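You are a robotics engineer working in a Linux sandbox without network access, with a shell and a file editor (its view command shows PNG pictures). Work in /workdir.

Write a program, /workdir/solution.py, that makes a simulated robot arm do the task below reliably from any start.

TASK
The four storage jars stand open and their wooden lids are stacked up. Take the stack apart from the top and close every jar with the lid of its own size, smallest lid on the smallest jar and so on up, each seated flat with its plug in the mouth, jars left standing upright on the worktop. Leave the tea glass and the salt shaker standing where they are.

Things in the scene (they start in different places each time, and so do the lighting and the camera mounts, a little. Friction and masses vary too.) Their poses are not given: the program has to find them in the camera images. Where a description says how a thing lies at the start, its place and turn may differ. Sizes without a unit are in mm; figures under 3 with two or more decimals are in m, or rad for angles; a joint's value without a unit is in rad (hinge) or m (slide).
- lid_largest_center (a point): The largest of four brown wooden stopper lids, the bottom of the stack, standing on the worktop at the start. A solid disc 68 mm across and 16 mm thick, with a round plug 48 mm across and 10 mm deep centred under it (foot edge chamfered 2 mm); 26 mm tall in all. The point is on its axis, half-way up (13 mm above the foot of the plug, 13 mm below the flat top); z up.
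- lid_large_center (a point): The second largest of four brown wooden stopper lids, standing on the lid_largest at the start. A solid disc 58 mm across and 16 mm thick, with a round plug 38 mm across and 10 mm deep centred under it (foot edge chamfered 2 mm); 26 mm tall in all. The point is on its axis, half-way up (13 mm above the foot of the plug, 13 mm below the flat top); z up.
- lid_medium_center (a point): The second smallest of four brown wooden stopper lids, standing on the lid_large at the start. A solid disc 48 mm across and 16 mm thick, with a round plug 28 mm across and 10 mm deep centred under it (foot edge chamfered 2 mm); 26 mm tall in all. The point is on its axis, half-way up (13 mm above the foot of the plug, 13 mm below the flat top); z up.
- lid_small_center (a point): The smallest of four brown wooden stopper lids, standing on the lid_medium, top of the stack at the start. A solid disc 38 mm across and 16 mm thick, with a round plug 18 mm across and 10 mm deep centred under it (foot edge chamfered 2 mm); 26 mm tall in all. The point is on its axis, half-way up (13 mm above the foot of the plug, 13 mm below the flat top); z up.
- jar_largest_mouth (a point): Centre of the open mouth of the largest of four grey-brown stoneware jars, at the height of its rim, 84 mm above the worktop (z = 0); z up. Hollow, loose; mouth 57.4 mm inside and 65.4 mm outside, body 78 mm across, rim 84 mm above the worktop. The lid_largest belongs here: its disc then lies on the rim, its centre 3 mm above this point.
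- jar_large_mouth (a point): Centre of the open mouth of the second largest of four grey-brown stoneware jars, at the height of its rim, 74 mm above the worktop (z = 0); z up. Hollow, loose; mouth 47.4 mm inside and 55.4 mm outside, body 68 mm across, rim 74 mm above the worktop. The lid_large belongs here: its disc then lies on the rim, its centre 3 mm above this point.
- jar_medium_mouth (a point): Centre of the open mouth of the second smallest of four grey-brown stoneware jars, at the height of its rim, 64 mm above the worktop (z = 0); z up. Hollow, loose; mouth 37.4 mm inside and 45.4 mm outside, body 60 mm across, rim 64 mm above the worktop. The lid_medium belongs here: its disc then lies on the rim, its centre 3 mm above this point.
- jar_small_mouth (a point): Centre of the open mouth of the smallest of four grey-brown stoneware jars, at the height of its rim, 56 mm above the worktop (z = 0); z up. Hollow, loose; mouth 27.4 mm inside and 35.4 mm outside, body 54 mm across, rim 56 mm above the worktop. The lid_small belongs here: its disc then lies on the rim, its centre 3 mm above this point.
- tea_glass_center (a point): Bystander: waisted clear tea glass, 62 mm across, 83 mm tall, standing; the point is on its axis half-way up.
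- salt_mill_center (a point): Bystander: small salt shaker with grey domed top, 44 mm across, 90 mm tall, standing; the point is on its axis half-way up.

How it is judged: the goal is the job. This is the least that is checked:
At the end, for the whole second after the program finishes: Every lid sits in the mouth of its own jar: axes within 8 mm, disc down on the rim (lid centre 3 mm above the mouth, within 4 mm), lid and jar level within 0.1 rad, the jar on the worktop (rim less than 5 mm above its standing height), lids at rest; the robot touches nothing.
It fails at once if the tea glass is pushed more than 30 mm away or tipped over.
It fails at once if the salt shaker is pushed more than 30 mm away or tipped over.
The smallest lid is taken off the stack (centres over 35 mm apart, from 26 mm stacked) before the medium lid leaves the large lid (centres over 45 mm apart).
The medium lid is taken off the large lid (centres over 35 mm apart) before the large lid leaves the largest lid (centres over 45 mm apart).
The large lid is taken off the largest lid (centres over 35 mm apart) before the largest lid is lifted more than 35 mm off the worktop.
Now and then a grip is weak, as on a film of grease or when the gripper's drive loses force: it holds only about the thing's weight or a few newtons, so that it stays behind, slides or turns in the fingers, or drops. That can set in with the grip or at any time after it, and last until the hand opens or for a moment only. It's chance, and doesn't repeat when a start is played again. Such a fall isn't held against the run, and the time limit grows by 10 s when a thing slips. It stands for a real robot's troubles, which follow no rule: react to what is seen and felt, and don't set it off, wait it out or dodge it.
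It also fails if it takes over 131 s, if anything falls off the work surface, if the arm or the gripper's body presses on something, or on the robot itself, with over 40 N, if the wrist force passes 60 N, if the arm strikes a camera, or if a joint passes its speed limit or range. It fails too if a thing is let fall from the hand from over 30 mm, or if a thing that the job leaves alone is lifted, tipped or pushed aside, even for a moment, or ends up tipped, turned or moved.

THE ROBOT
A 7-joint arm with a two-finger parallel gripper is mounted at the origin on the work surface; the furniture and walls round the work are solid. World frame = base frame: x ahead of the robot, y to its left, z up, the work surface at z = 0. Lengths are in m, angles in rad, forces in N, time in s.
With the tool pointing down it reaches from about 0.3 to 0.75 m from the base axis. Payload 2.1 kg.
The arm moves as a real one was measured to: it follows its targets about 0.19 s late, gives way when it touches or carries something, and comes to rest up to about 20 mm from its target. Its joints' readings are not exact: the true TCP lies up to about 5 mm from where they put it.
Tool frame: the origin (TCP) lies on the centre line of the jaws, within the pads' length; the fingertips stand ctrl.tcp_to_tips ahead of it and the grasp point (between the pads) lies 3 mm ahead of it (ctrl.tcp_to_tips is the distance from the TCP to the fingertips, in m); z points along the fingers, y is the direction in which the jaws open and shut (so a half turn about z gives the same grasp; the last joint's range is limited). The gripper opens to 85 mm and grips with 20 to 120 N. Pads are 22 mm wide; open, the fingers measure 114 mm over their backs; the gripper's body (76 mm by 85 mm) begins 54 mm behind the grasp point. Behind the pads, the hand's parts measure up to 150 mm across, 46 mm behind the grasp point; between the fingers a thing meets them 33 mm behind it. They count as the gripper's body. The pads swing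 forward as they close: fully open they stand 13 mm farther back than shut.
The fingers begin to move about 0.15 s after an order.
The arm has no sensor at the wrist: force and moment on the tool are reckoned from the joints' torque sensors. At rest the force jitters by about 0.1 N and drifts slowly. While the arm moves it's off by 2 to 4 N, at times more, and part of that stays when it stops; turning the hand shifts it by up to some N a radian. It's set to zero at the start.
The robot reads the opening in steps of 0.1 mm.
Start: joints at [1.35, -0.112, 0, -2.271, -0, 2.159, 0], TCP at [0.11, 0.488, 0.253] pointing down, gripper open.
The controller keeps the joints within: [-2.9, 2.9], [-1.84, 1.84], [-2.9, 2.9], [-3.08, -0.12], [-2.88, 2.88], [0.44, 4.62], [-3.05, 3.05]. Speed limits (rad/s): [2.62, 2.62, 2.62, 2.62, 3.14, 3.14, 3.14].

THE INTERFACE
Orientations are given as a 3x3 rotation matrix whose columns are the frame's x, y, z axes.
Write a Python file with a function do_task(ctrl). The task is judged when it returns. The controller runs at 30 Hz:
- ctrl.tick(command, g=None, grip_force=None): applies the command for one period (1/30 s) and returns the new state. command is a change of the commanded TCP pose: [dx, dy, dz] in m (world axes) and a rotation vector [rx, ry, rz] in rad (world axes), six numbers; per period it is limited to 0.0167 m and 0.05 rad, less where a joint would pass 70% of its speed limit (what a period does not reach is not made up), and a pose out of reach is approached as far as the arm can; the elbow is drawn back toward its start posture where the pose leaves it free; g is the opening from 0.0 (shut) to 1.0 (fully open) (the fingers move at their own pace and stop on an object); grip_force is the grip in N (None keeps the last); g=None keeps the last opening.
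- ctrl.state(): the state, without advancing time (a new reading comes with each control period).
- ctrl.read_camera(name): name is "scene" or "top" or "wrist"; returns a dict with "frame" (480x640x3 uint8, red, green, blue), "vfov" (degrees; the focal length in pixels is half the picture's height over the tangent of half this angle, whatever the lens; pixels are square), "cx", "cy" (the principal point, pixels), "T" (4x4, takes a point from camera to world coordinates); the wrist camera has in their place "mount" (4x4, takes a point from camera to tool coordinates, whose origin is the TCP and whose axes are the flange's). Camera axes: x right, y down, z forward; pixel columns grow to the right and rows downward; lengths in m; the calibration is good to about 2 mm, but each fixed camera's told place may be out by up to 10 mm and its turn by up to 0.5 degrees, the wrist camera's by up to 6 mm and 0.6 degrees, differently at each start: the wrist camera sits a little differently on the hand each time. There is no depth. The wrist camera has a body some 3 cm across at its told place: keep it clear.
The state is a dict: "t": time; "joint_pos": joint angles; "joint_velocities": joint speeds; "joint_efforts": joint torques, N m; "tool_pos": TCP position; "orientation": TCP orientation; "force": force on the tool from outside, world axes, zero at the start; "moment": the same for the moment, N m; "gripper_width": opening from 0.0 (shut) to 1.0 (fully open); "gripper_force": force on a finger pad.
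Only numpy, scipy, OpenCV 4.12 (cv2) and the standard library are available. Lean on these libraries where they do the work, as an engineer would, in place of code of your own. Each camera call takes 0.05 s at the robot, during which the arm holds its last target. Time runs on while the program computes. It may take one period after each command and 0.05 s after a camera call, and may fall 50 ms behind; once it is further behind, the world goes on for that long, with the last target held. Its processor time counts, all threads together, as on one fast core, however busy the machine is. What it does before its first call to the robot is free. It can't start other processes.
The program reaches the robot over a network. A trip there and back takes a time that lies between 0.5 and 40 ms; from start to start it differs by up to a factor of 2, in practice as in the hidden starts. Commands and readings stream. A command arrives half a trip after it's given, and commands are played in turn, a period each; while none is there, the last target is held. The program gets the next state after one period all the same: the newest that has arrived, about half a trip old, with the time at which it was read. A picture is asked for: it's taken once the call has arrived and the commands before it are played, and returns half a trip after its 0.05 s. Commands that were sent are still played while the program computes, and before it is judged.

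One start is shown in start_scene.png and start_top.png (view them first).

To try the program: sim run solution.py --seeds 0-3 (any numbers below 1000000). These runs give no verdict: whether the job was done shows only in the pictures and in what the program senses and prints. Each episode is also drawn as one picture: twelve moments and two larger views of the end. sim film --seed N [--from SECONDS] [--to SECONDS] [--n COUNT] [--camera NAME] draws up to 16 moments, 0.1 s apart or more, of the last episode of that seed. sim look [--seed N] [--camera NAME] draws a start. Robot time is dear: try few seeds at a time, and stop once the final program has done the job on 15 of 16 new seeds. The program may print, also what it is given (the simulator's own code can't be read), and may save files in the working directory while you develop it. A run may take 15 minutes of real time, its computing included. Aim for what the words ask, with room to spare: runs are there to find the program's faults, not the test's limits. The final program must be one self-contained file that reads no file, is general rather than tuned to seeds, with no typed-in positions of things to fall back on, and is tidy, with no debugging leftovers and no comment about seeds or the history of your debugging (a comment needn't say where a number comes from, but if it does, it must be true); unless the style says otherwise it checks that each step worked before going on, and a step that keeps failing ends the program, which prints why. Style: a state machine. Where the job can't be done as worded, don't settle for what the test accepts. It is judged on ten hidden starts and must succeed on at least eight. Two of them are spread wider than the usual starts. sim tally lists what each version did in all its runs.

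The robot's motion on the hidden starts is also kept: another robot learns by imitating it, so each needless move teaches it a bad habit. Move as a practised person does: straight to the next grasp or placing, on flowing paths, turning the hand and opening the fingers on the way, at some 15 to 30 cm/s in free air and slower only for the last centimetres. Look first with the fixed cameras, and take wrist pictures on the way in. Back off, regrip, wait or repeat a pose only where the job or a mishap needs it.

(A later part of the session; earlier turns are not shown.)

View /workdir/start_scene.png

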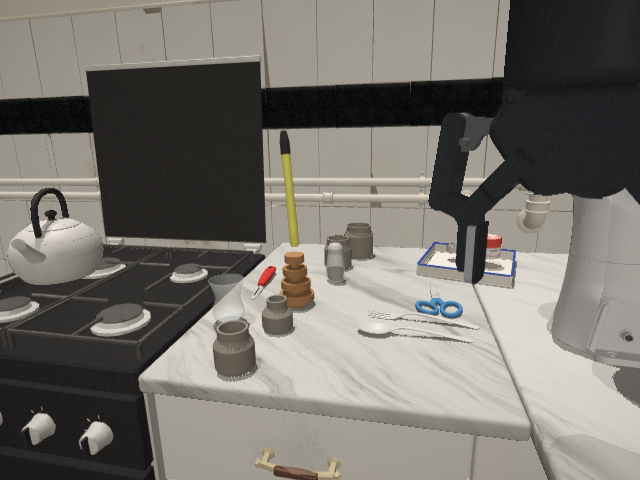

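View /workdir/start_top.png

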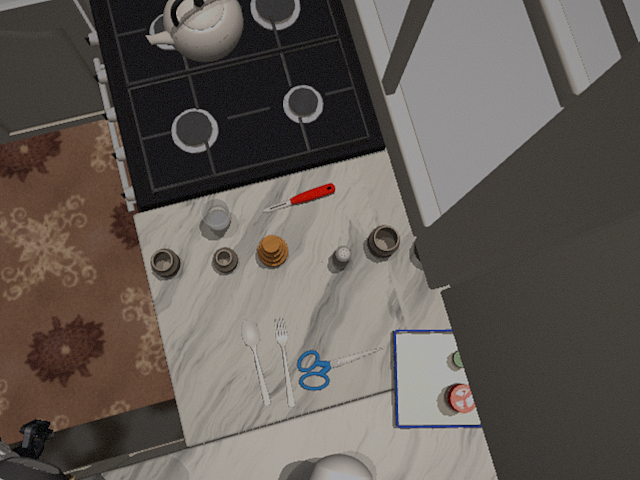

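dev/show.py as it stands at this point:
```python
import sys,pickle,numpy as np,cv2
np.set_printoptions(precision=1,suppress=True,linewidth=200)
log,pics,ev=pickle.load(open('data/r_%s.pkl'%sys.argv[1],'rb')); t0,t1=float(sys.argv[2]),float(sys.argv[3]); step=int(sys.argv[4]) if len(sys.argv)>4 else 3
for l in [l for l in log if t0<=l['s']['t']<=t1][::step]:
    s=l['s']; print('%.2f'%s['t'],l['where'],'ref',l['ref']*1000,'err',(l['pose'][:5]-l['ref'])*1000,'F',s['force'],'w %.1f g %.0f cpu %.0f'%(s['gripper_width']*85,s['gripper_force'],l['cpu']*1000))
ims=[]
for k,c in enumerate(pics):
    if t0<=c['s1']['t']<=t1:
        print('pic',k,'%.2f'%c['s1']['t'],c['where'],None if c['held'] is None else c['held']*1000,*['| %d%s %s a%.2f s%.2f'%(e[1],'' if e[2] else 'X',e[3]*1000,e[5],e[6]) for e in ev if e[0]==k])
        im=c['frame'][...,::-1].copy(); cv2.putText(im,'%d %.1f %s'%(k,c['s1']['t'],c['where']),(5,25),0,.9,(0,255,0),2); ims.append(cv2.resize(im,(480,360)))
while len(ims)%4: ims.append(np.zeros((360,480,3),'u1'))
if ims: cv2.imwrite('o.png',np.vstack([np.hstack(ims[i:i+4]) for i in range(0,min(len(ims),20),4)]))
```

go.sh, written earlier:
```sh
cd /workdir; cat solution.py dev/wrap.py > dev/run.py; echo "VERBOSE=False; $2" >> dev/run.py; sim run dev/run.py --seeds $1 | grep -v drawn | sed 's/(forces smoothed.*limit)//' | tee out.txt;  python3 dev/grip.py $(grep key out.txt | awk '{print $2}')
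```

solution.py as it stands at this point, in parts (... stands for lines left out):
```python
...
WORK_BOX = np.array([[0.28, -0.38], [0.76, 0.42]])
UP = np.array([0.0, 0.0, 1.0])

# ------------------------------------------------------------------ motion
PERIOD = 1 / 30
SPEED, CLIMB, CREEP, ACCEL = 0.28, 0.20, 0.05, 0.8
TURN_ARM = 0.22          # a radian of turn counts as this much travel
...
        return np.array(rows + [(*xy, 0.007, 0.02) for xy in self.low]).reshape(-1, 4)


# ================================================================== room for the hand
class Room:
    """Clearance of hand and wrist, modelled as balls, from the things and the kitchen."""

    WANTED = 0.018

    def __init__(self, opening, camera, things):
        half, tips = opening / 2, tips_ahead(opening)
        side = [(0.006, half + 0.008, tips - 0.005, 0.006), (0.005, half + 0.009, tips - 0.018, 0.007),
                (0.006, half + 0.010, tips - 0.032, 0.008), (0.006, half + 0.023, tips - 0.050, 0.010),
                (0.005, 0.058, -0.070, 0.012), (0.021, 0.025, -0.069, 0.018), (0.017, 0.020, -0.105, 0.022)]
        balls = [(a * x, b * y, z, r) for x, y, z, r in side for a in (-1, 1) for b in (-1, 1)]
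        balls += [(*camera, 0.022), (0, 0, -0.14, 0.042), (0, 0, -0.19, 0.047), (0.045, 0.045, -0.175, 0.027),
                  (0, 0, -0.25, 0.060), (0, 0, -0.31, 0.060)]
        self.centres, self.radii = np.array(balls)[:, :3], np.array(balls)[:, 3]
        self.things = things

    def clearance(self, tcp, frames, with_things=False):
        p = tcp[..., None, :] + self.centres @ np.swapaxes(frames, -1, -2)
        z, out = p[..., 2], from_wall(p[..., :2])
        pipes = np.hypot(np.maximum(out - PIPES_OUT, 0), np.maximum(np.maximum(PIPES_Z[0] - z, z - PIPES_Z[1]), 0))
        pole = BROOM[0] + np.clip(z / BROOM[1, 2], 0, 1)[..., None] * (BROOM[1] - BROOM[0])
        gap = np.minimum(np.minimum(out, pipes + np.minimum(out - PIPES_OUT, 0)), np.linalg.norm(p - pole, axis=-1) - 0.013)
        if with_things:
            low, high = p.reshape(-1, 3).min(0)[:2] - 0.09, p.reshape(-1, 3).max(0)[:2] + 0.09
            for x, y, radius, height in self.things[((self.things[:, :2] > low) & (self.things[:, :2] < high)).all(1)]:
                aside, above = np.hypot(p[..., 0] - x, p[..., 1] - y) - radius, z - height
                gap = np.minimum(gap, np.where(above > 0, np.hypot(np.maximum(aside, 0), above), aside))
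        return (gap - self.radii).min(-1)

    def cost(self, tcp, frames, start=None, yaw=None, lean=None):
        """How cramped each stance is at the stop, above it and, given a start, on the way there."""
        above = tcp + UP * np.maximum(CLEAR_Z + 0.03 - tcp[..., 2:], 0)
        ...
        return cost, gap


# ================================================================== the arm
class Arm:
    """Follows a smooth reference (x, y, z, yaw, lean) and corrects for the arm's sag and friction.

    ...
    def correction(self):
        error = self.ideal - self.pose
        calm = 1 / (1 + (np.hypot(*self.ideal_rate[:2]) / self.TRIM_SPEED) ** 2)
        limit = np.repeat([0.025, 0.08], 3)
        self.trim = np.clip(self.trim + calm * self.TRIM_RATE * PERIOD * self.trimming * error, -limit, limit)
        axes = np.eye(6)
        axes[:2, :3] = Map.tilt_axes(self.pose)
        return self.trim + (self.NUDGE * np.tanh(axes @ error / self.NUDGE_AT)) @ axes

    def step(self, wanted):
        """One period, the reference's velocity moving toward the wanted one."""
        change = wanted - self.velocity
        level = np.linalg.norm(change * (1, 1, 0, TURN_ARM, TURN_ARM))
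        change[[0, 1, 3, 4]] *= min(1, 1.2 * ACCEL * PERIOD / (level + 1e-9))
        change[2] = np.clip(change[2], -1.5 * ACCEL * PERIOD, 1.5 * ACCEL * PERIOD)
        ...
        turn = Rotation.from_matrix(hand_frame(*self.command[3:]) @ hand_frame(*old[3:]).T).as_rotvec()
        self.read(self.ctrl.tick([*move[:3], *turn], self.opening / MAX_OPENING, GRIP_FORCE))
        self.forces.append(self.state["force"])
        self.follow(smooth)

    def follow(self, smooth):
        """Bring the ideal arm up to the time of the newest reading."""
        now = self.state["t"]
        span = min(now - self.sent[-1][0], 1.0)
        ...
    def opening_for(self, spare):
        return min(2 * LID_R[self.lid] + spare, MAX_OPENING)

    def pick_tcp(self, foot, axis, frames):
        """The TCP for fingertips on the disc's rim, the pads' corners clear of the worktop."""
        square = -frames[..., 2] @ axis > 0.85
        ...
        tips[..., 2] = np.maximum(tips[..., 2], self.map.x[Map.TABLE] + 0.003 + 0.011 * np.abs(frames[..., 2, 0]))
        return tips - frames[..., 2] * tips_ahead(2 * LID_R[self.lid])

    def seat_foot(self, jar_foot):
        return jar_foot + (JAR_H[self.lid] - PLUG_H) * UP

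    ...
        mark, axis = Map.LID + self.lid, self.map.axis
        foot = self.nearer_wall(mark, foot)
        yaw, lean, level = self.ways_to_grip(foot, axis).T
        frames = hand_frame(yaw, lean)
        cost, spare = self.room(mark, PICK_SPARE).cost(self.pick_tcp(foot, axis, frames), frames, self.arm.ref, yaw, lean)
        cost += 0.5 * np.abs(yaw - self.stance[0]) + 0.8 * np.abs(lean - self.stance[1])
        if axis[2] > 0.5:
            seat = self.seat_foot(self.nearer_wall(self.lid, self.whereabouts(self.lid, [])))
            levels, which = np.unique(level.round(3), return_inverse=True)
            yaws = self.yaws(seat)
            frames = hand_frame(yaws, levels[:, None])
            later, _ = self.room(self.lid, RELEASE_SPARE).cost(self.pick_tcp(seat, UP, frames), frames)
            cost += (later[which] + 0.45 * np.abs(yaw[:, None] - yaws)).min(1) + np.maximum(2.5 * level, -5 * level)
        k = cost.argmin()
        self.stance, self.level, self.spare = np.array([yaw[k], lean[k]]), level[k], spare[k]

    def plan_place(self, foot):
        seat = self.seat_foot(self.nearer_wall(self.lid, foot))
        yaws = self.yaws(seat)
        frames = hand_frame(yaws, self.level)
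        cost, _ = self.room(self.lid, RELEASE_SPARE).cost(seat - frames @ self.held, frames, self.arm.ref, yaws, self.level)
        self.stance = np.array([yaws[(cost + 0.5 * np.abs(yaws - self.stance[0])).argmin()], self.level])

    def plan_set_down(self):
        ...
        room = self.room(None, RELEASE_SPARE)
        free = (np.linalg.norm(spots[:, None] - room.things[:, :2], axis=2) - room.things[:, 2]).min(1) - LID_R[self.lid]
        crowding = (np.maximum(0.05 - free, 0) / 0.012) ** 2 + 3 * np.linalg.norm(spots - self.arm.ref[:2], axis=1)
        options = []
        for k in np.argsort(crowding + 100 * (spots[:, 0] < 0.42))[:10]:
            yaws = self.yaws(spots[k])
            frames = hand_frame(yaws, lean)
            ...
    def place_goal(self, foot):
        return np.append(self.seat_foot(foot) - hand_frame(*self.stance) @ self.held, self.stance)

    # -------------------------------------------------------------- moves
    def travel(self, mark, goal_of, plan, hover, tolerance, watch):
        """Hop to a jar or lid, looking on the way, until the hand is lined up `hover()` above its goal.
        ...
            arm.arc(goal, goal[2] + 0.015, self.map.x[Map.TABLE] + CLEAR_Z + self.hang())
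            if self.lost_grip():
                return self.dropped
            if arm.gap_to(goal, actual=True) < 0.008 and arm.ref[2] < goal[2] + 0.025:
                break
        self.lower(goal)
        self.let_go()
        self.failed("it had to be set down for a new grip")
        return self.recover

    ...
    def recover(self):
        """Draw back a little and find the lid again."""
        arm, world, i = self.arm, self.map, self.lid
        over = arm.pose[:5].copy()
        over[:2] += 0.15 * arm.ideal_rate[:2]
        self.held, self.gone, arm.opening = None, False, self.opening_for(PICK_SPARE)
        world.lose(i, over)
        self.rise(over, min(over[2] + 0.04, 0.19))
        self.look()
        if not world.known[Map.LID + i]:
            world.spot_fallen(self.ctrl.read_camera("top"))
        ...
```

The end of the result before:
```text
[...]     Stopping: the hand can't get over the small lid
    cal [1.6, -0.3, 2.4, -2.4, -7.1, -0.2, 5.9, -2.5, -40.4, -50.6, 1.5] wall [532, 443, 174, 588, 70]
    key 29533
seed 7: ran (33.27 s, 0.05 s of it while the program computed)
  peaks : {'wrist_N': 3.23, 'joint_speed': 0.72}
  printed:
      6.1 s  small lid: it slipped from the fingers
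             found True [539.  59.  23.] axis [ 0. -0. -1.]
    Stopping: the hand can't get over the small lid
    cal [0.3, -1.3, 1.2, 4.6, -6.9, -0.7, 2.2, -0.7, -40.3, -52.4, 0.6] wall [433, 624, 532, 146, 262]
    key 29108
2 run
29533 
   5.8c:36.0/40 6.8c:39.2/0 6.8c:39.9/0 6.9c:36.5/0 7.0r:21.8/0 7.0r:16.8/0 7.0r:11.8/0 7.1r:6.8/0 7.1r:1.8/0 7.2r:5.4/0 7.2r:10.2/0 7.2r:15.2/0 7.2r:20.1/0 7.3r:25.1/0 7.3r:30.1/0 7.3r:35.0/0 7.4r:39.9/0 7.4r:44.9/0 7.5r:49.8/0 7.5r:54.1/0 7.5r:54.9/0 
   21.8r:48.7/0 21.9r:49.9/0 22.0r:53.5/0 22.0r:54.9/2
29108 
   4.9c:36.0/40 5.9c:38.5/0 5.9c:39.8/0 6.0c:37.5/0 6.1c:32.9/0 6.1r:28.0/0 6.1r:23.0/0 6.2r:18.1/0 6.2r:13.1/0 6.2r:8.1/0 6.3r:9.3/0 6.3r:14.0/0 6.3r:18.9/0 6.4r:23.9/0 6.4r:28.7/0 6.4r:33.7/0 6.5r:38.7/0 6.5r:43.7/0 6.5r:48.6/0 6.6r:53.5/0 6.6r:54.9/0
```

```bash
cd /workdir; python3 dev/show.py 29533 6.5 26 10 | cut -c1-190; cp o.png o1.png; python3 dev/show.py 29108 6 14 10| cut -c1-190
```

View /workdir/o1.png

```text
6.52 carry ref [  571.7  -112.    147.5 -1120.    300. ] err [ 40.6 -82.1  -3.   -6.3   4.5] F [-1.1 -4.  -2.2] w 36.0 g 40 cpu 1
6.85 carry ref [  540.8   -24.    147.6 -1120.    300. ] err [ 38.3 -71.8  -3.9  -1.2  -1.2] F [-1.3 -4.4 -1.5] w 40.0 g 0 cpu 3
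7.25 recover ref [  530.1    20.6   177.6 -1120.9   299.3] err [ 12.4 -28.6 -30.3  -1.3  -5.6] F [-2.5 -4.3 -1. ] w 20.1 g 0 cpu 2
7.58 recover ref [  551.4   -23.5   183.2 -1121.9   298.5] err [-16.9  43.8  -5.   -0.2   7.7] F [-2.3 -2.5 -0.8] w 55.0 g 0 cpu 3
7.98 reach ref [  557.6   -38.3   183.6 -1126.    300.9] err [ -9.1   9.    5.  -10.2   4.9] F [-2.2 -3.3 -1.4] w 55.0 g 0 cpu 96
8.39 reach ref [  560.2   -25.5   182.1 -1367.6   458.9] err [  -2.9  -14.6    2.2  215.1 -150.4] F [-1.7 -5.6 -1.3] w 55.0 g 0 cpu 2
8.79 reach ref [  563.4    -6.    162.3 -1713.2   684.8] err [ -10.2   -9.    18.6  252.2 -168.1] F [-2.2 -1.9  0.1] w 55.0 g 0 cpu 15
9.19 reach ref [  564.8     3.4   121.6 -1903.7   809.4] err [ -3.   -7.5  36.8 128.1 -70.5] F [-2.7 -2.  -0.1] w 55.0 g 0 cpu 20
9.59 reach ref [  563.5     2.7    64.5 -1919.3   819.5] err [-0.5  1.5 35.7 19.   1. ] F [-2.8 -1.8 -1.1] w 55.0 g 0 cpu 8
9.93 grasp ref [  563.1     2.4    42.3 -1920.    820. ] err [ 2.7 -1.  20.4 -0.9  7.3] F [-1.4 -2.9  1. ] w 55.0 g 0 cpu 3
10.26 grasp ref [  563.1     2.4    29.4 -1920.    820. ] err [ 0.3  1.  11.  -1.5  5.2] F [-2.2 -3.7 -0.7] w 55.0 g 0 cpu 0
10.59 grasp ref [  563.1     2.4    28.7 -1920.    820. ] err [-0.2 -1.7 -0.2 -3.2  4.5] F [-2.7 -1.4 -0.5] w 41.9 g 0 cpu 0
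10.93 set_down ref [  563.1     2.4    55.3 -1920.    820. ] err [  0.6   1.5 -25.9  -9.9   2.3] F [-2.8 -2.1 -0.1] w 35.7 g 40 cpu 0
11.26 set_down ref [  563.1     2.4   122.  -1920.    820. ] err [  7.1  -1.3 -71.6 -23.7   2.4] F [-3.  -2.1 -3.8] w 35.7 g 40 cpu 1
11.59 set_down ref [  568.     -9.5   147.8 -1747.2   647.2] err [   6.7   15.3  -19.9 -179.8  156. ] F [-2.5 -2.2 -1. ] w 35.7 g 40 cpu 4
11.93 set_down ref [  576.4   -29.5   156.5 -1455.4   355.4] err [   1.2   22.    -7.6 -263.6  260.5] F [-2.  -0.1 -0.8] w 35.7 g 40 cpu 3
12.26 set_down ref [  584.7   -49.5   161.6 -1163.6    63.6] err [ -11.3    8.6   -2.7 -262.   251.4] F [-2.1 -3.8  0.1] w 35.7 g 40 cpu 2
12.59 set_down ref [ 593.1  -69.5  163.  -871.8 -228.2] err [ -17.7   14.7    2.8 -261.2  254.7] F [-1.9 -2.5 -2.6] w 35.7 g 40 cpu 3
12.93 set_down ref [ 601.4  -89.5  163.  -580.  -520. ] err [ -22.4   15.8    8.9 -259.3  259.6] F [-1.8 -4.3 -2.5] w 35.7 g 40 cpu 3
13.26 set_down ref [ 609.8 -109.5  163.  -288.2 -811.8] err [ -28.2   26.5   -1.5 -286.8  230.4] F [-0.9 -4.2 -1.6] w 35.7 g 40 cpu 2
13.59 set_down ref [  616.7  -125.9   154.    -47.7 -1052.3] err [ -53.5   41.8  -36.6 -364.8  200.9] F [-0.6 -3.4 -7.9] w 35.7 g 40 cpu 0
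13.93 set_down ref [  618.   -129.1    90.8    -2.1 -1097.9] err [ -50.9   23.2   64.9 -210.7  236.2] F [ 0.4 -1.8  1.7] w 35.7 g 40 cpu 0
14.26 set_down ref [  618.   -129.2    54.     -0.1 -1099.9] err [ -70.2   17.3   32.6 -200.   148.6] F [-0.6 -2.9 -5.5] w 35.7 g 40 cpu 1
14.59 set_down ref [  618.   -129.2    47.9    -0.  -1100. ] err [ -78.6   11.    -0.6 -213.6  128.5] F [-2.5 -2.1 -2.8] w 35.7 g 40 cpu 3
14.93 set_down ref [  618.   -129.2    46.9    -0.  -1100. ] err [ -74.8   10.     3.7 -212.5  143.7] F [-1.5 -3.1 -3.5] w 35.7 g 40 cpu 4
15.26 set_down ref [  618.   -129.2    46.8    -0.  -1100. ] err [ -75.9   10.2    1.7 -212.5  139.8] F [-0.6 -2.6 -1.9] w 35.7 g 40 cpu 1
15.59 set_down ref [  618.   -129.2    46.8    -0.  -1100. ] err [ -76.1   10.2    1.3 -212.5  139.3] F [-0.4 -3.2 -2.1] w 35.7 g 40 cpu 2
15.93 set_down ref [  618.   -129.2    46.8    -0.  -1100. ] err [ -76.    10.2    0.9 -212.4  139.5] F [ 0.6 -3.2 -1.2] w 35.7 g 40 cpu 0
16.26 set_down ref [  618.   -129.2    46.8    -0.  -1100. ] err [ -76.1   10.2    0.6 -212.4  139.4] F [ 0.1 -3.6 -1.5] w 35.7 g 40 cpu 1
16.59 set_down ref [  618.   -129.2    46.8    -0.  -1100. ] err [ -76.1   10.2    0.4 -212.4  139.5] F [-0.3 -3.3 -2.1] w 35.7 g 40 cpu 2
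16.93 set_down ref [  618.   -129.2    46.8    -0.  -1100. ] err [ -76.1   10.2    0.3 -212.3  139.6] F [-1.  -3.4 -2.2] w 35.7 g 40 cpu 2
17.26 set_down ref [  618.   -129.2    46.8    -0.  -1100. ] err [ -76.1   10.2    0.2 -212.3  139.7] F [-0.7 -3.1 -2. ] w 35.7 g 40 cpu 2
17.59 set_down ref [  618.   -129.2    46.8    -0.  -1100. ] err [ -76.1   10.2    0.1 -212.3  139.6] F [-0.8 -2.8 -1.9] w 35.7 g 40 cpu 3
17.93 set_down ref [  618.   -129.2    46.8    -0.  -1100. ] err [ -76.1   10.2    0.1 -212.3  139.6] F [-0.6 -2.7 -1.7] w 35.7 g 40 cpu 3
18.26 set_down ref [  618.   -129.2    46.8    -0.  -1100. ] err [ -76.1   10.2    0.1 -212.3  139.5] F [-0.5 -3.1 -1.5] w 35.7 g 40 cpu 0
18.59 set_down ref [  618.   -129.2    46.8    -0.  -1100. ] err [ -76.1   10.2    0.  -212.3  139.7] F [-0.3 -3.4 -1.7] w 35.7 g 40 cpu 2
18.93 set_down ref [  618.   -129.2    46.8    -0.  -1100. ] err [ -75.9   10.2   -0.1 -212.2  140.3] F [ 0.  -2.9 -1.9] w 35.7 g 40 cpu 3
19.26 set_down ref [  618.   -129.2    46.8    -0.  -1100. ] err [ -75.5   10.1   -0.4 -212.   142.2] F [-1.  -3.2 -1.4] w 35.7 g 40 cpu 4
19.59 set_down ref [  618.   -129.2    46.8    -0.  -1100. ] err [ -75.1    9.9   -0.7 -211.7  144.4] F [-0.8 -3.8 -1.9] w 35.7 g 40 cpu 2
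19.93 set_down ref [  618.   -129.2    46.8    -0.  -1100. ] err [ -74.7    9.9   -1.  -211.5  146.3] F [-0.1 -2.2 -1.1] w 35.7 g 40 cpu 0
20.26 set_down ref [  618.   -129.2    46.8    -0.  -1100. ] err [ -74.3    9.8   -1.3 -211.3  147.7] F [-1.2 -2.9 -1.5] w 35.7 g 40 cpu 0
20.59 set_down ref [  618.   -129.2    46.8    -0.  -1100. ] err [ -74.1    9.6   -1.5 -211.3  148.9] F [-1.1 -2.3 -2.3] w 35.7 g 40 cpu 0
20.93 set_down ref [  618.   -129.2    37.1    -0.  -1100. ] err [ -74.1    9.7    7.8 -210.6  149.3] F [-0.8 -2.5 -2.4] w 35.7 g 40 cpu 3
21.26 set_down ref [  618.   -129.2    27.4    -0.  -1100. ] err [ -75.6   10.1   11.7 -209.   144.9] F [-0.5 -2.9 -1.7] w 35.7 g 40 cpu 0
21.59 set_down ref [  618.   -129.2    26.7    -0.  -1100. ] err [ -78.2   10.5    0.7 -208.5  139.2] F [-0.9 -2.7 -0.4] w 35.7 g 40 cpu 3
21.93 recover ref [  609.4  -128.1    39.7   -23.1 -1084.5] err [ -69.3    9.2  -12.5 -185.2  124.8] F [-1.  -2.8 -0.9] w 50.0 g 0 cpu 3
22.26 recover ref [ 553.5 -120.6   65.3 -172.3 -984.2] err [  3.3  -5.  -35.  -41.6 115.9] F [-2.6  0.4 -4.9] w 55.0 g 0 cpu 0
22.59 recover ref [ 540.6 -118.9   67.1 -206.8 -961. ] err [ 57.3 -23.9  53.5 -74.3 359. ] F [ 1.5 -4.2  2. ] w 55.0 g 0 cpu 2
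22.93 recover ref [ 540.  -118.8   67.3 -208.3 -959.9] err [ -52.3    2.9  -19.9 -106.   142.2] F [-1.3 -2.2 -5.5] w 55.0 g 0 cpu 2
23.26 recover ref [ 540.  -118.8   67.3 -208.4 -959.9] err [ -61.    11.3  -29.8 -111.8  122.5] F [ 0.4 -3.  -3. ] w 55.0 g 0 cpu 1
23.59 recover ref [ 540.  -118.8   67.3 -208.4 -959.9] err [ -55.4    5.9   -6.2 -117.   135.9] F [-0.4 -2.9 -3.3] w 55.0 g 0 cpu 3
24.07 reach ref [ 540.  -118.8   80.6 -208.4 -959.9] err [ -55.4    5.8  -16.8 -116.4  135.3] F [-0.7 -2.1 -2. ] w 55.0 g 0 cpu 2
24.40 reach ref [ 540.  -118.8  145.6 -207.3 -955.2] err [ -57.1    6.8  -64.7 -115.4  117.7] F [-0.5 -3.1 -4.6] w 55.0 g 0 cpu 2
24.80 reach ref [ 540.  -118.8  162.5 -144.3 -664.9] err [ -49.3    5.9  -15.9 -170.7 -132.7] F [ 0.7 -3.  -3.2] w 55.0 g 0 cpu 45
25.20 reach ref [ 540.  -118.8  163.9  -54.6 -251.7] err [ -39.2    7.1   -2.3 -151.6 -203. ] F [-1.  -1.7 -2. ] w 55.0 g 0 cpu 1
25.61 reach ref [ 535.7 -118.5  151.1    2.   -10.4] err [-40.9   4.5  11.8 -87.2 -48.7] F [-0.8 -2.7 -2. ] w 55.0 g 0 cpu 24
25.94 reach ref [ 530.4 -119.8  148.4  287.3  171.8] err [ -48.3    8.2    1.7 -295.   -61.1] F [ 1.2 -1.4 -1.5] w 55.0 g 0 cpu 1
pic 7 6.95 carry [-4.5  0.  32. ] | 2 [ 0.9 -2.   2.7] a0.42 s0.75
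pic 8 7.95 recover None | 7 [-1.1  0.3  1.3] a0.42 s0.95 | 2 [-0.5  1.2  1.4] a0.67 s0.89
pic 9 8.06 reach None | 7 [-0.5  0.7  1.6] a0.46 s0.94 | 2 [0.2 0.2 0.9] a0.58 s0.89
pic 10 8.69 reach None | 7 [ 0.4 -0.6  1.2] a0.71 s0.91 | 2 [1.1 0.1 2.1] a0.42 s0.65
pic 11 9.09 reach None | 7 [-0.   0.1  2.6] a0.62 s0.92 | 2 [-2.  -5.4 -1.8] a0.33 s0.53
pic 12 9.46 reach None | 7 [-0.4 -3.4  1.7] a0.42 s0.92 | 2 [-4.  -6.  -0.4] a0.33 s0.50
pic 13 23.87 recover None
pic 14 23.93 recover None
pic 15 24.77 reach None
pic 16 25.03 reach None | 2 [-2.1 -1.1 -4.2] a0.38 s0.95
pic 17 25.48 reach None | 2 [ 0.8 -0.  -3.3] a1.00 s0.87
6.01 carry ref [548.1 101.1 121.7   0.   -0. ] err [ -5.1 -25.2  28.    9.9  15.4] F [-0.8 -4.1  1.5] w 40.0 g 0 cpu 3
6.34 recover ref [549.2 104.6 132.3   6.2  13.2] err [ -3.7  -2.2  -9.7   0.4 -20.4] F [-1.2 -3.5 -0.5] w 18.9 g 0 cpu 1
6.67 recover ref [549.3 104.7 181.1   6.7  14.3] err [  6.7   2.4 -53.6   3.9   8.8] F [ 0.2 -2.9 -2.1] w 55.0 g 0 cpu 1
7.09 reach ref [549.1 104.  186.2  16.7  24.5] err [ 1.7  2.3  6.1 -8.   1. ] F [-0.2 -3.5  0.2] w 55.0 g 0 cpu 10
7.42 reach ref [543.2  87.9 185.6 241.4 252.7] err [   7.3   15.5    4.  -215.  -216.1] F [ 0.4 -2.6  0.7] w 55.0 g 0 cpu 3
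7.76 reach ref [535.6  67.2 168.  530.6 546.4] err [  16.8   21.2   11.  -270.4 -268.8] F [-1.3 -2.5  0.2] w 55.0 g 0 cpu 0
8.09 reach ref [529.6  50.7 139.  760.5 779.9] err [   3.6   19.4   34.9 -336.  -321. ] F [-1.9 -2.   0.6] w 55.0 g 0 cpu 1
8.51 reach ref [529.7  52.1 100.5 800.3 812.7] err [  -7.4    8.    55.6 -243.3 -223.1] F [-1.6 -2.8  2.4] w 55.0 g 0 cpu 3
8.84 reach ref [531.7  51.9 132.2 935.8 813.6] err [  -5.7    3.9  -13.4 -340.5 -195.3] F [-1.8 -2.7 -0.8] w 55.0 g 0 cpu 4
9.18 reach ref [ 537.7   51.5  135.6 1355.5  816.3] err [  -1.5    7.9   -3.8 -567.2 -184.1] F [-1.7 -2.5 -0.1] w 55.0 g 0 cpu 2
9.51 reach ref [ 543.5   51.   135.8 1759.4  819. ] err [  -9.     2.4   13.9 -587.  -160.8] F [-1.1 -1.6  0.3] w 55.0 g 0 cpu 0
9.84 reach ref [ 545.6   50.8   95.9 1911.2  819.9] err [   0.3   -0.4   47.3 -369.4 -163.6] F [ 0.7 -1.9  2.9] w 55.0 g 0 cpu 0
10.18 reach ref [ 545.7   50.8   54.3 1919.6  820. ] err [  -4.3    2.7   40.7 -245.7 -157.8] F [-0.9 -1.8 -0.1] w 55.0 g 0 cpu 4
10.51 reach ref [ 545.8   50.8   47.1 1920.   820. ] err [   0.6   -0.7    6.4 -235.6 -154.8] F [-0.  -0.7  0.6] w 55.0 g 0 cpu 2
10.84 reach ref [ 545.8   50.8   46.  1920.   820. ] err [   3.7    1.7    4.6 -232.7 -146.5] F [-0.8 -0.7  1.3] w 55.0 g 0 cpu 2
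11.18 reach ref [ 545.8   50.8   45.8 1920.   820. ] err [   2.1   -0.5    3.3 -231.  -143.6] F [ 0.9 -1.1  1. ] w 55.0 g 0 cpu 2
11.51 reach ref [ 545.8   50.8   45.8 1920.   820. ] err [   1.4    0.9    2.8 -219.4 -143.2] F [ 1.9 -1.9 -0.2] w 55.0 g 0 cpu 2
11.84 reach ref [ 545.8   50.8   45.8 1920.   820. ] err [   1.2   -0.4    3.1 -212.  -141.4] F [-0.2 -1.4  0.2] w 55.0 g 0 cpu 2
12.18 reach ref [ 545.8   50.8   45.8 1920.   820. ] err [   0.4    0.3    3.1 -201.3 -142. ] F [ 0.4 -2.   0.4] w 55.0 g 0 cpu 1
12.51 reach ref [ 545.8   50.8   45.8 1920.   820. ] err [   0.8   -0.     3.8 -200.7 -141.8] F [-0.7 -1.5  0.7] w 55.0 g 0 cpu 2
12.84 reach ref [ 545.8   50.8   45.8 1920.   820. ] err [   0.1   -0.     3.7 -199.7 -142. ] F [0.5 0.1 0.5] w 55.0 g 0 cpu 4
13.18 reach ref [ 545.8   50.8   45.8 1920.   820. ] err [   0.6    0.2    4.4 -200.2 -141.9] F [ 0.3 -1.   1.7] w 55.0 g 0 cpu 2
13.51 reach ref [ 545.8   50.8   45.8 1920.   820. ] err [  -0.2   -0.3    4.2 -199.7 -142.1] F [ 0.2 -1.5  1.8] w 55.0 g 0 cpu 2
13.84 reach ref [ 545.8   50.8   45.8 1920.   820. ] err [   0.4    0.5    4.9 -200.  -142.2] F [-0.3 -1.1  1.3] w 55.0 g 0 cpu 3
pic 8 7.03 recover None | 7 [ 0.7 -1.5 -0.7] a0.54 s0.88 | 0 [ 0.1 -0.  -0.8] a0.96 s0.88 | 2 [-0.6 -0.2 -0.3] a1.00 s0.87 | 1 [-1.5  1.4 -3.5] a0.42 s0.78
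pic 9 8.21 reach None | 0 [0.4 5.2 1.3] a0.92 s0.88 | 2 [3.1 2.9 1.2] a0.79 s0.84
```

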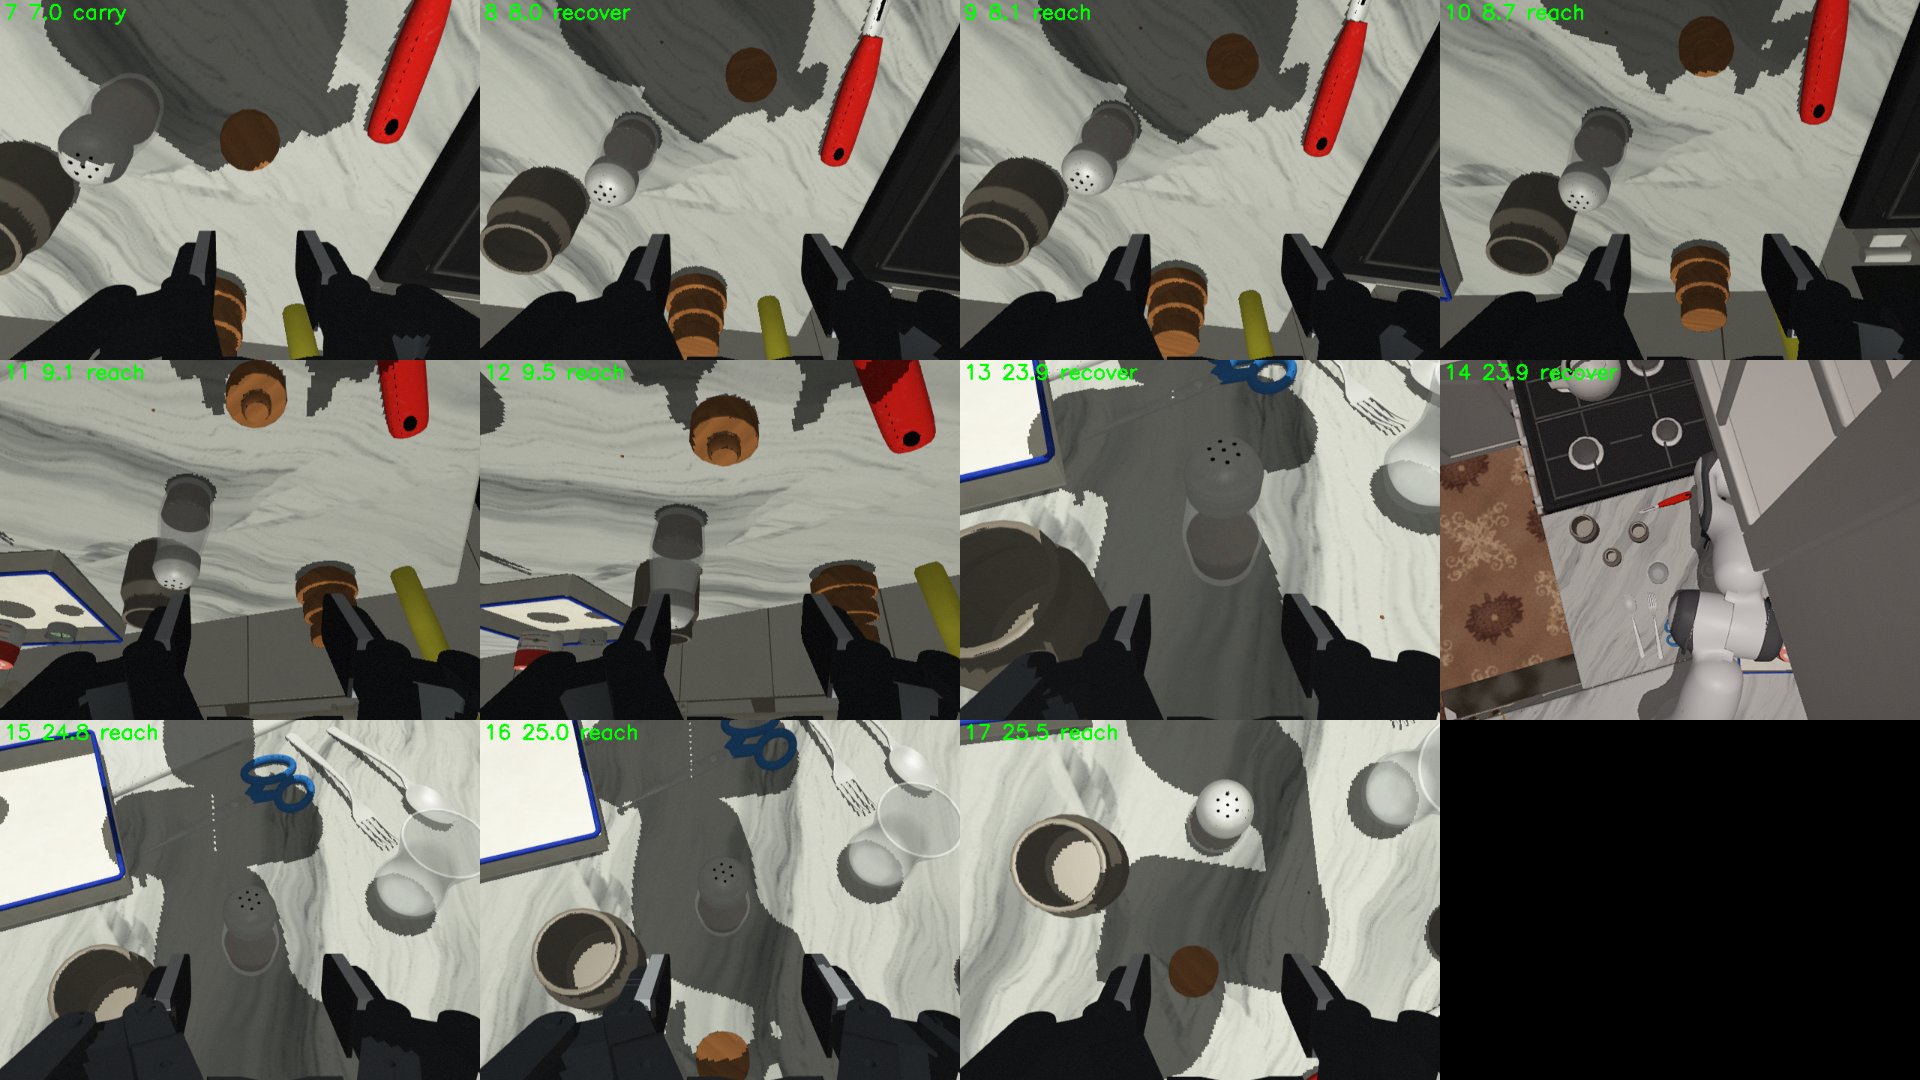

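```bash
cd /workdir; python3 - <<'E'
s=open('solution.py').read()
def rep(a,b,n=1):
    global s
    assert s.count(a)>=1,a
    s=s.replace(a,b)
rep('''# ------------------------------------------------------------------ motion
''','''# ------------------------------------------------------------------ the arm
LINKS = [(0, 0.333, 0), (0, 0, -1), (0, 0.316, 1), (0.0825, 0, 1), (-0.0825, 0.384, -1), (0, 0, 1), (0.088, 0, 1)]
TOOL_LENGTH = 0.258                                 # LINKS are modified DH rows: a, d, alpha in quarter turns
POSTURE = np.array([1.35, -0.112, 0, -2.271, 0, 2.159, 0])
JOINT_LOW = np.array([-2.9, -1.84, -2.9, -3.08, -2.88, 0.44, -3.05])
JOINT_HIGH = np.array([2.9, 1.84, 2.9, -0.12, 2.88, 4.62, 3.05])
JOINT_SPEED = np.array([2.62] * 4 + [3.14] * 3)

# ------------------------------------------------------------------ motion
''')
rep('''# ================================================================== room for the hand
''','''# ================================================================== room for the hand
def kinematics(q):
    """For rows of joint angles: TCP, tool frame, damped inverse Jacobian, Jacobian and the wrist's centre."""
    frame, origin, axes, origins = np.eye(3), np.zeros(3), [], []
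    for (a, d, quarter), angle in zip(LINKS, q.T):
        frame = frame @ turned((quarter * np.pi / 2, 0, 0))
        origin = origin + a * frame[..., 0] + d * frame[..., 2]
        frame = frame @ turned(np.outer(angle, UP))
        axes.append(frame[..., 2])
        origins.append(np.broadcast_to(origin, (len(q), 3)))
    tcp, axes, origins = origin + TOOL_LENGTH * frame[..., 2], np.stack(axes, 1), np.stack(origins, 1)
    columns = np.concatenate([np.cross(axes, tcp[:, None] - origins), axes], 2)
    J = columns.transpose(0, 2, 1)
    return tcp, frame, columns @ np.linalg.inv(J @ columns + 1e-4 * np.eye(6)), J, origins[:, 5]


def strain(arm, goals):
    """Walk the joints to each goal; the cost of not getting there or of ending near a limit, and the wrist's centre."""
    q = np.tile(arm.state["joint_pos"], (len(goals), 1))
    for u in np.minimum(np.arange(1, 11) / 8, 1):
        pose = arm.pose[:5] + u * (goals - arm.pose[:5])
        tcp, frame, inverse, J, wrist = kinematics(q)
        turn = Rotation.from_matrix(hand_frame(pose[:, 3], pose[:, 4]) @ frame.transpose(0, 2, 1)).as_rotvec()
        error = np.hstack([pose[:, :3] - tcp, turn])[..., None]
        settle = (0.15 * (POSTURE - q) * (0, 1, 1, 1, 1, 1, 0))[..., None]
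        q = np.clip(q + np.clip(settle + inverse @ (error - J @ settle), -0.7, 0.7)[..., 0], JOINT_LOW, JOINT_HIGH)
    cramped = np.maximum(0.25 - np.minimum(q - JOINT_LOW, JOINT_HIGH - q), 0).sum(1) + np.maximum(q[:, 3] + 0.9, 0)
    return 40 * cramped + 2000 * np.maximum(np.linalg.norm(error[:, :3, 0], axis=1) - 0.003, 0), wrist


''')
a=s.index("    def clearance(self"); b=s.index("# ================================================================== the arm\nclass")
s=s[:a]+'''    def gaps(self, p, with_things):
        """Distance from points to the wall, its pipes, the broom and, if asked, the things on the worktop."""
        z, out = p[..., 2], from_wall(p[..., :2])
        pipes = np.hypot(np.maximum(out - PIPES_OUT, 0), np.maximum(np.maximum(PIPES_Z[0] - z, z - PIPES_Z[1]), 0))
        pole = BROOM[0] + np.clip(z / BROOM[1, 2], 0, 1)[..., None] * (BROOM[1] - BROOM[0])
        gap = np.minimum(np.minimum(out, pipes + np.minimum(out - PIPES_OUT, 0)), np.linalg.norm(p - pole, axis=-1) - 0.013)
        if with_things:
            low, high = p.reshape(-1, 3).min(0)[:2] - 0.12, p.reshape(-1, 3).max(0)[:2] + 0.12
            for x, y, radius, height in self.things[((self.things[:, :2] > low) & (self.things[:, :2] < high)).all(1)]:
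                aside, above = np.hypot(p[..., 0] - x, p[..., 1] - y) - radius, z - height
                gap = np.minimum(gap, np.where(above > 0, np.hypot(np.maximum(aside, 0), above), aside))
        return gap

    def clearance(self, poses, with_things=False):
        p = poses[:, None, :3] + self.centres @ hand_frame(poses[:, 3], poses[:, 4]).transpose(0, 2, 1)
        return (self.gaps(p, with_things) - self.radii).min(1)

    def cost(self, goals, arm=None):
        """How cramped each pose is at the stop, above it and, given the arm, on its way there; and the clearance."""
        def shortfall(gap, wanted):
            return (np.maximum(wanted - gap, 0) / 0.007) ** 2

        above = goals.copy()
        above[:, 2] = np.maximum(goals[:, 2], CLEAR_Z + 0.03)
        gap = np.minimum(self.clearance(goals, True), self.clearance(above))
        cost = shortfall(gap, self.WANTED)
        if arm is not None:
            joints, wrist = strain(arm, goals)
            cost += joints + shortfall(self.gaps(wrist, True) - 0.075, 0.0)
            start = np.array([*arm.ref[:2], above[:, 2].mean(), *arm.ref[3:]])
            for u in (0.25, 0.5, 0.75):
                cost += shortfall(self.clearance(start + u * (above - start)), 0.008)
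        return cost, gap


'''+s[b:]
rep('''        change = wanted - self.velocity
''','''        change = wanted * self.governor(wanted) - self.velocity
''')
rep('''    def step(self, wanted):''','''    def governor(self, velocity):
        """Slows the reference where a joint would have to move at over half its speed limit."""
        q = self.state["joint_pos"] + 0.25 * self.state["joint_velocities"]
        yaw = self.ref[3]
        twist = [*velocity[:3], velocity[4] * np.sin(yaw), -velocity[4] * np.cos(yaw), velocity[3]]
        return min(1.0, 0.45 / (np.abs(kinematics(q[None])[2][0] @ twist / JOINT_SPEED).max() + 1e-9))

    def step(self, wanted):''')
rep("np.repeat([0.025, 0.08], 3)","np.repeat([0.035, 0.25], 3)")
rep('''        self.follow(smooth)
''','''        self.follow(smooth)
        if np.linalg.norm(self.push() - self.forces[0]) > 30:
            raise GiveUp("the arm has run into something")
''')
rep('''        frames = hand_frame(yaw, lean)
        cost, spare = self.room(mark, PICK_SPARE).cost(self.pick_tcp(foot, axis, frames), frames, self.arm.ref, yaw, lean)
''','''        cost, spare = self.room(mark, PICK_SPARE).cost(self.pick_poses(foot, axis, yaw, lean), self.arm)
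''')
rep('''            frames = hand_frame(yaws, levels[:, None])
            later, _ = self.room(self.lid, RELEASE_SPARE).cost(self.pick_tcp(seat, UP, frames), frames)
            cost += (later[which] + 0.45 * np.abs(yaw[:, None] - yaws)).min(1) + np.maximum(2.5 * level, -5 * level)
''','''            poses = self.pick_poses(seat, UP, np.tile(yaws, len(levels)), np.repeat(levels, len(yaws)))
            later = self.room(self.lid, RELEASE_SPARE).cost(poses)[0].reshape(len(levels), -1)
            cost += (later[which] + 0.45 * np.abs(yaw[:, None] - yaws)).min(1) + np.maximum(2.5 * level, -5 * level)
''')
rep('''        frames = hand_frame(yaws, self.level)
        cost, _ = self.room(self.lid, RELEASE_SPARE).cost(seat - frames @ self.held, frames, self.arm.ref, yaws, self.level)
''','''        cost, _ = self.room(self.lid, RELEASE_SPARE).cost(self.put_poses(seat, yaws, self.level), self.arm)
''')
a=s.index("        options = []\n"); b=s.index("    # -------------------------------------------------------------- moves")
s=s[:a]+'''        frame = hand_frame(0, lean)
        z = self.map.x[Map.TABLE] + (frame @ self.held)[2] - self.held_points(frame)[:, 2].min()
        options = []
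        for k in np.argsort(crowding + 100 * (spots[:, 0] < 0.40))[:16]:
            poses = self.put_poses(np.append(spots[k], z), self.yaws(spots[k]), lean)
            cost = room.cost(poses, self.arm)[0] + 0.5 * np.abs(poses[:, 3] - self.stance[0]) + crowding[k]
            options.append((cost.min(), poses[cost.argmin()]))
        DEBUG("set down %s" % (min(options, key=lambda option: option[0]),))
        return min(options, key=lambda option: option[0])[1]

    def pick_goal(self, foot):
        return self.pick_poses(foot, self.map.axis, self.stance[:1], self.stance[1:])[0]

    def place_goal(self, foot):
        return self.put_poses(self.seat_foot(foot), self.stance[:1], self.level)[0]

'''+s[b:]
a=s.index("    def pick_tcp("); b=s.index("    def seat_foot(")
s=s[:a]+'''    def pick_poses(self, foot, axis, yaws, leans):
        """Poses with the fingertips on the disc's rim, the pads' corners clear of the worktop."""
        frames = hand_frame(yaws, leans)
        square = -frames[:, :, 2] @ axis > 0.85
        tips = foot + np.outer(DISC_Z - GRIP_DEPTH * square, axis)
        tips[:, 2] = np.maximum(tips[:, 2], self.map.x[Map.TABLE] + 0.003 + 0.011 * np.abs(np.sin(leans)))
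        return np.column_stack([tips - frames[:, :, 2] * tips_ahead(2 * LID_R[self.lid]), yaws, leans])

    def put_poses(self, foot, yaws, lean):
        """Poses that bring the held lid's foot to a point."""
        return np.column_stack([foot - hand_frame(yaws, lean) @ self.held, yaws, np.full(len(yaws), lean)])

'''+s[b:]
rep('''            if arm.gap_to(goal, actual=True) < 0.008 and arm.ref[2] < goal[2] + 0.025:
                break
''','''            if arm.gap_to(goal, actual=True) < 0.008 and arm.ref[2] < goal[2] + 0.025:
                break
        else:
            raise GiveUp("the hand can't get to a free spot for the %s lid" % NAMES[self.lid])
''')
rep('''        over = arm.pose[:5].copy()
        over[:2] += 0.15 * arm.ideal_rate[:2]
''','''        over = arm.ref.copy()
        fell_at = arm.pose[:2] + 0.15 * arm.ideal_rate[:2]
        over[:2] += 0.1 * arm.velocity[:2]
''')
rep('''        world.lose(i, over)
        self.rise(over, min(over[2] + 0.04, 0.19))
''','''        world.lose(i, fell_at)
        self.rise(over, min(arm.pose[2] + 0.04, 0.19))
''')
open('solution.py','w').write(s)
E
bash dev/go.sh 3,7 "DROPS={0:25,1:28,2:1,3:30}" | cut -c1-200
```

```text
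seed 3: ran (81.57 s, 0.49 s of it while the program computed)
  peaks : {'wrist_N': 7.29, 'joint_speed': 0.65}
  printed:
      6.9 s  small lid: it slipped from the fingers
             found True [562. -10.  24.] axis [ 0. -0. -1.]
             set down (np.float64(1.5656854437266134), array([ 0.53536534,  0.01142732,  0.03083545, -0.64      , -1.1       ]))
     15.2 s  small lid: it had to be set down for a new grip
             found True [541.   7.   7.] axis [-0.61  0.18  0.77]
             seat: height 0.9 off 1.0 held [ 5.  -0.7 31.2] gripped [ 1.9 -0.  31.5]
             check [-0.3 -0.9 -0.8] arc 1.00 support 97
     25.7 s  small jar closed
     30.5 s  medium lid: it slipped from the fingers
             found True [614. -71.  24.] axis [0.44 0.9  0.  ]
             set down (np.float64(1.124626104737789), array([ 0.54092795,  0.00543298,  0.03691316, -0.7453229 , -0.75079633]))
     38.7 s  medium lid: it had to be set down for a new grip
             found True [529.  17.  32.] axis [ 0. -0. -1.]
             seat: height -2.6 off 0.8 held [ 2.  -0.5 32.5] gripped [ 1.9 -0.  33.1]
             check [ 0.7 -0.3 -1.6] arc 1.00 support 114
     49.3 s  medium jar closed
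             seat: height 1.2 off 1.0 held [-4.8 -0.1 30.6] gripped [-5.9 -0.  29.7]
             check [ 2.1 -1.6 -0.7] arc 0.96 support 97
     57.5 s  large jar closed
     61.3 s  largest lid: it slipped from the fingers
             found True [585.  -5.  27.] axis [ 0.  0. -1.]
             set down (np.float64(2.0781811494067677), array([ 0.60990122, -0.13055608,  0.04278632,  1.1746771 , -1.1       ]))
     71.0 s  largest lid: it had to be set down for a new grip
             found False [584.  -7.  28.] axis [0. 0. 1.]
             seat: height -2.0 off 0.8 held [-0.9 -0.5 26.8] gripped [-1.7 -0.  29.4]
             check [ 0.7 -0.3 -0.7] arc 1.00 support 101
     80.1 s  largest jar closed
    cal [1.1, 0.0, 1.2, 0.8, -7.0, -0.4, 8.0, -0.3, -41.3, -49.7, 2.6] wall [537, 442, 174, 594, 213]
    key 29533
seed 7: ran (33.28 s, 0.06 s of it while the program computed)
  peaks : {'wrist_N': 3.23, 'joint_speed': 0.51}
  printed:
      6.1 s  small lid: it slipped from the fingers
             found True [540.  55.  23.] axis [ 0. -0. -1.]
    Stopping: the hand can't get over the small lid
    cal [-0.4, -1.5, -1.1, -2.5, -9.2, -0.0, 7.1, 4.2, -46.7, -55.4, 2.9] wall [432, 621, 530, 143, 260]
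    key 29108
2 run
29533 
   5.8c:36.0/40 6.7c:39.2/0 6.8c:39.9/0 6.9c:36.5/0 7.0r:21.8/0 7.0r:16.8/0 7.0r:11.8/0 7.1r:6.8/0 7.1r:1.8/0 7.1r:5.4/0 7.2r:10.2/0 7.2r:15.2/0 7.2r:20.1/0 7.3r:25.1/0 7.3r:30.1/0 7.3r:35.0/0 7.4r:39
   15.2r:48.7/0 15.2r:49.9/0 15.4r:53.5/0 15.4r:54.9/0 
   21.8c:36.1/40 24.9s:36.1/45 25.2s:39.6/0 25.2s:44.4/0 
   29.3c:46.0/41 30.3c:49.1/0 30.4c:49.9/0 30.5c:46.4/0 30.5c:41.8/0 30.5r:36.8/0 30.6r:31.8/0 30.6r:26.8/0 30.6r:21.8/0 30.7r:16.9/0 30.7r:20.4/0 30.7r:25.2/0 30.8r:30.2/0 30.8r:35.0/0 30.8r:40.0/0 3
   38.7r:58.6/0 38.7r:59.9/0 38.9r:63.5/0 38.9r:64.9/0 
   45.8c:46.0/41 48.7s:49.6/0 48.8s:54.2/0 
   53.8c:55.8/42 54.0c:59.0/0 54.0c:59.9/0 54.1c:56.5/11 54.1c:55.7/43 56.9s:59.1/0 57.0s:63.8/0 
   60.0c:65.7/45 61.1c:69.0/0 61.1c:69.9/0 61.2c:66.5/0 61.3c:61.8/0 61.3r:57.1/0
29108 
   4.9c:36.0/40 5.9c:38.4/0 6.0c:39.8/0 6.0c:37.5/0 6.1c:32.9/0 6.1r:28.0/0 6.2r:23.0/0 6.2r:18.1/0 6.2r:13.1/0 6.2r:8.1/0 6.3r:9.3/0 6.3r:14.0/0 6.3r:18.9/0 6.4r:23.9/0 6.4r:28.7/0 6.5r:33.7/0 6.5r:3
```

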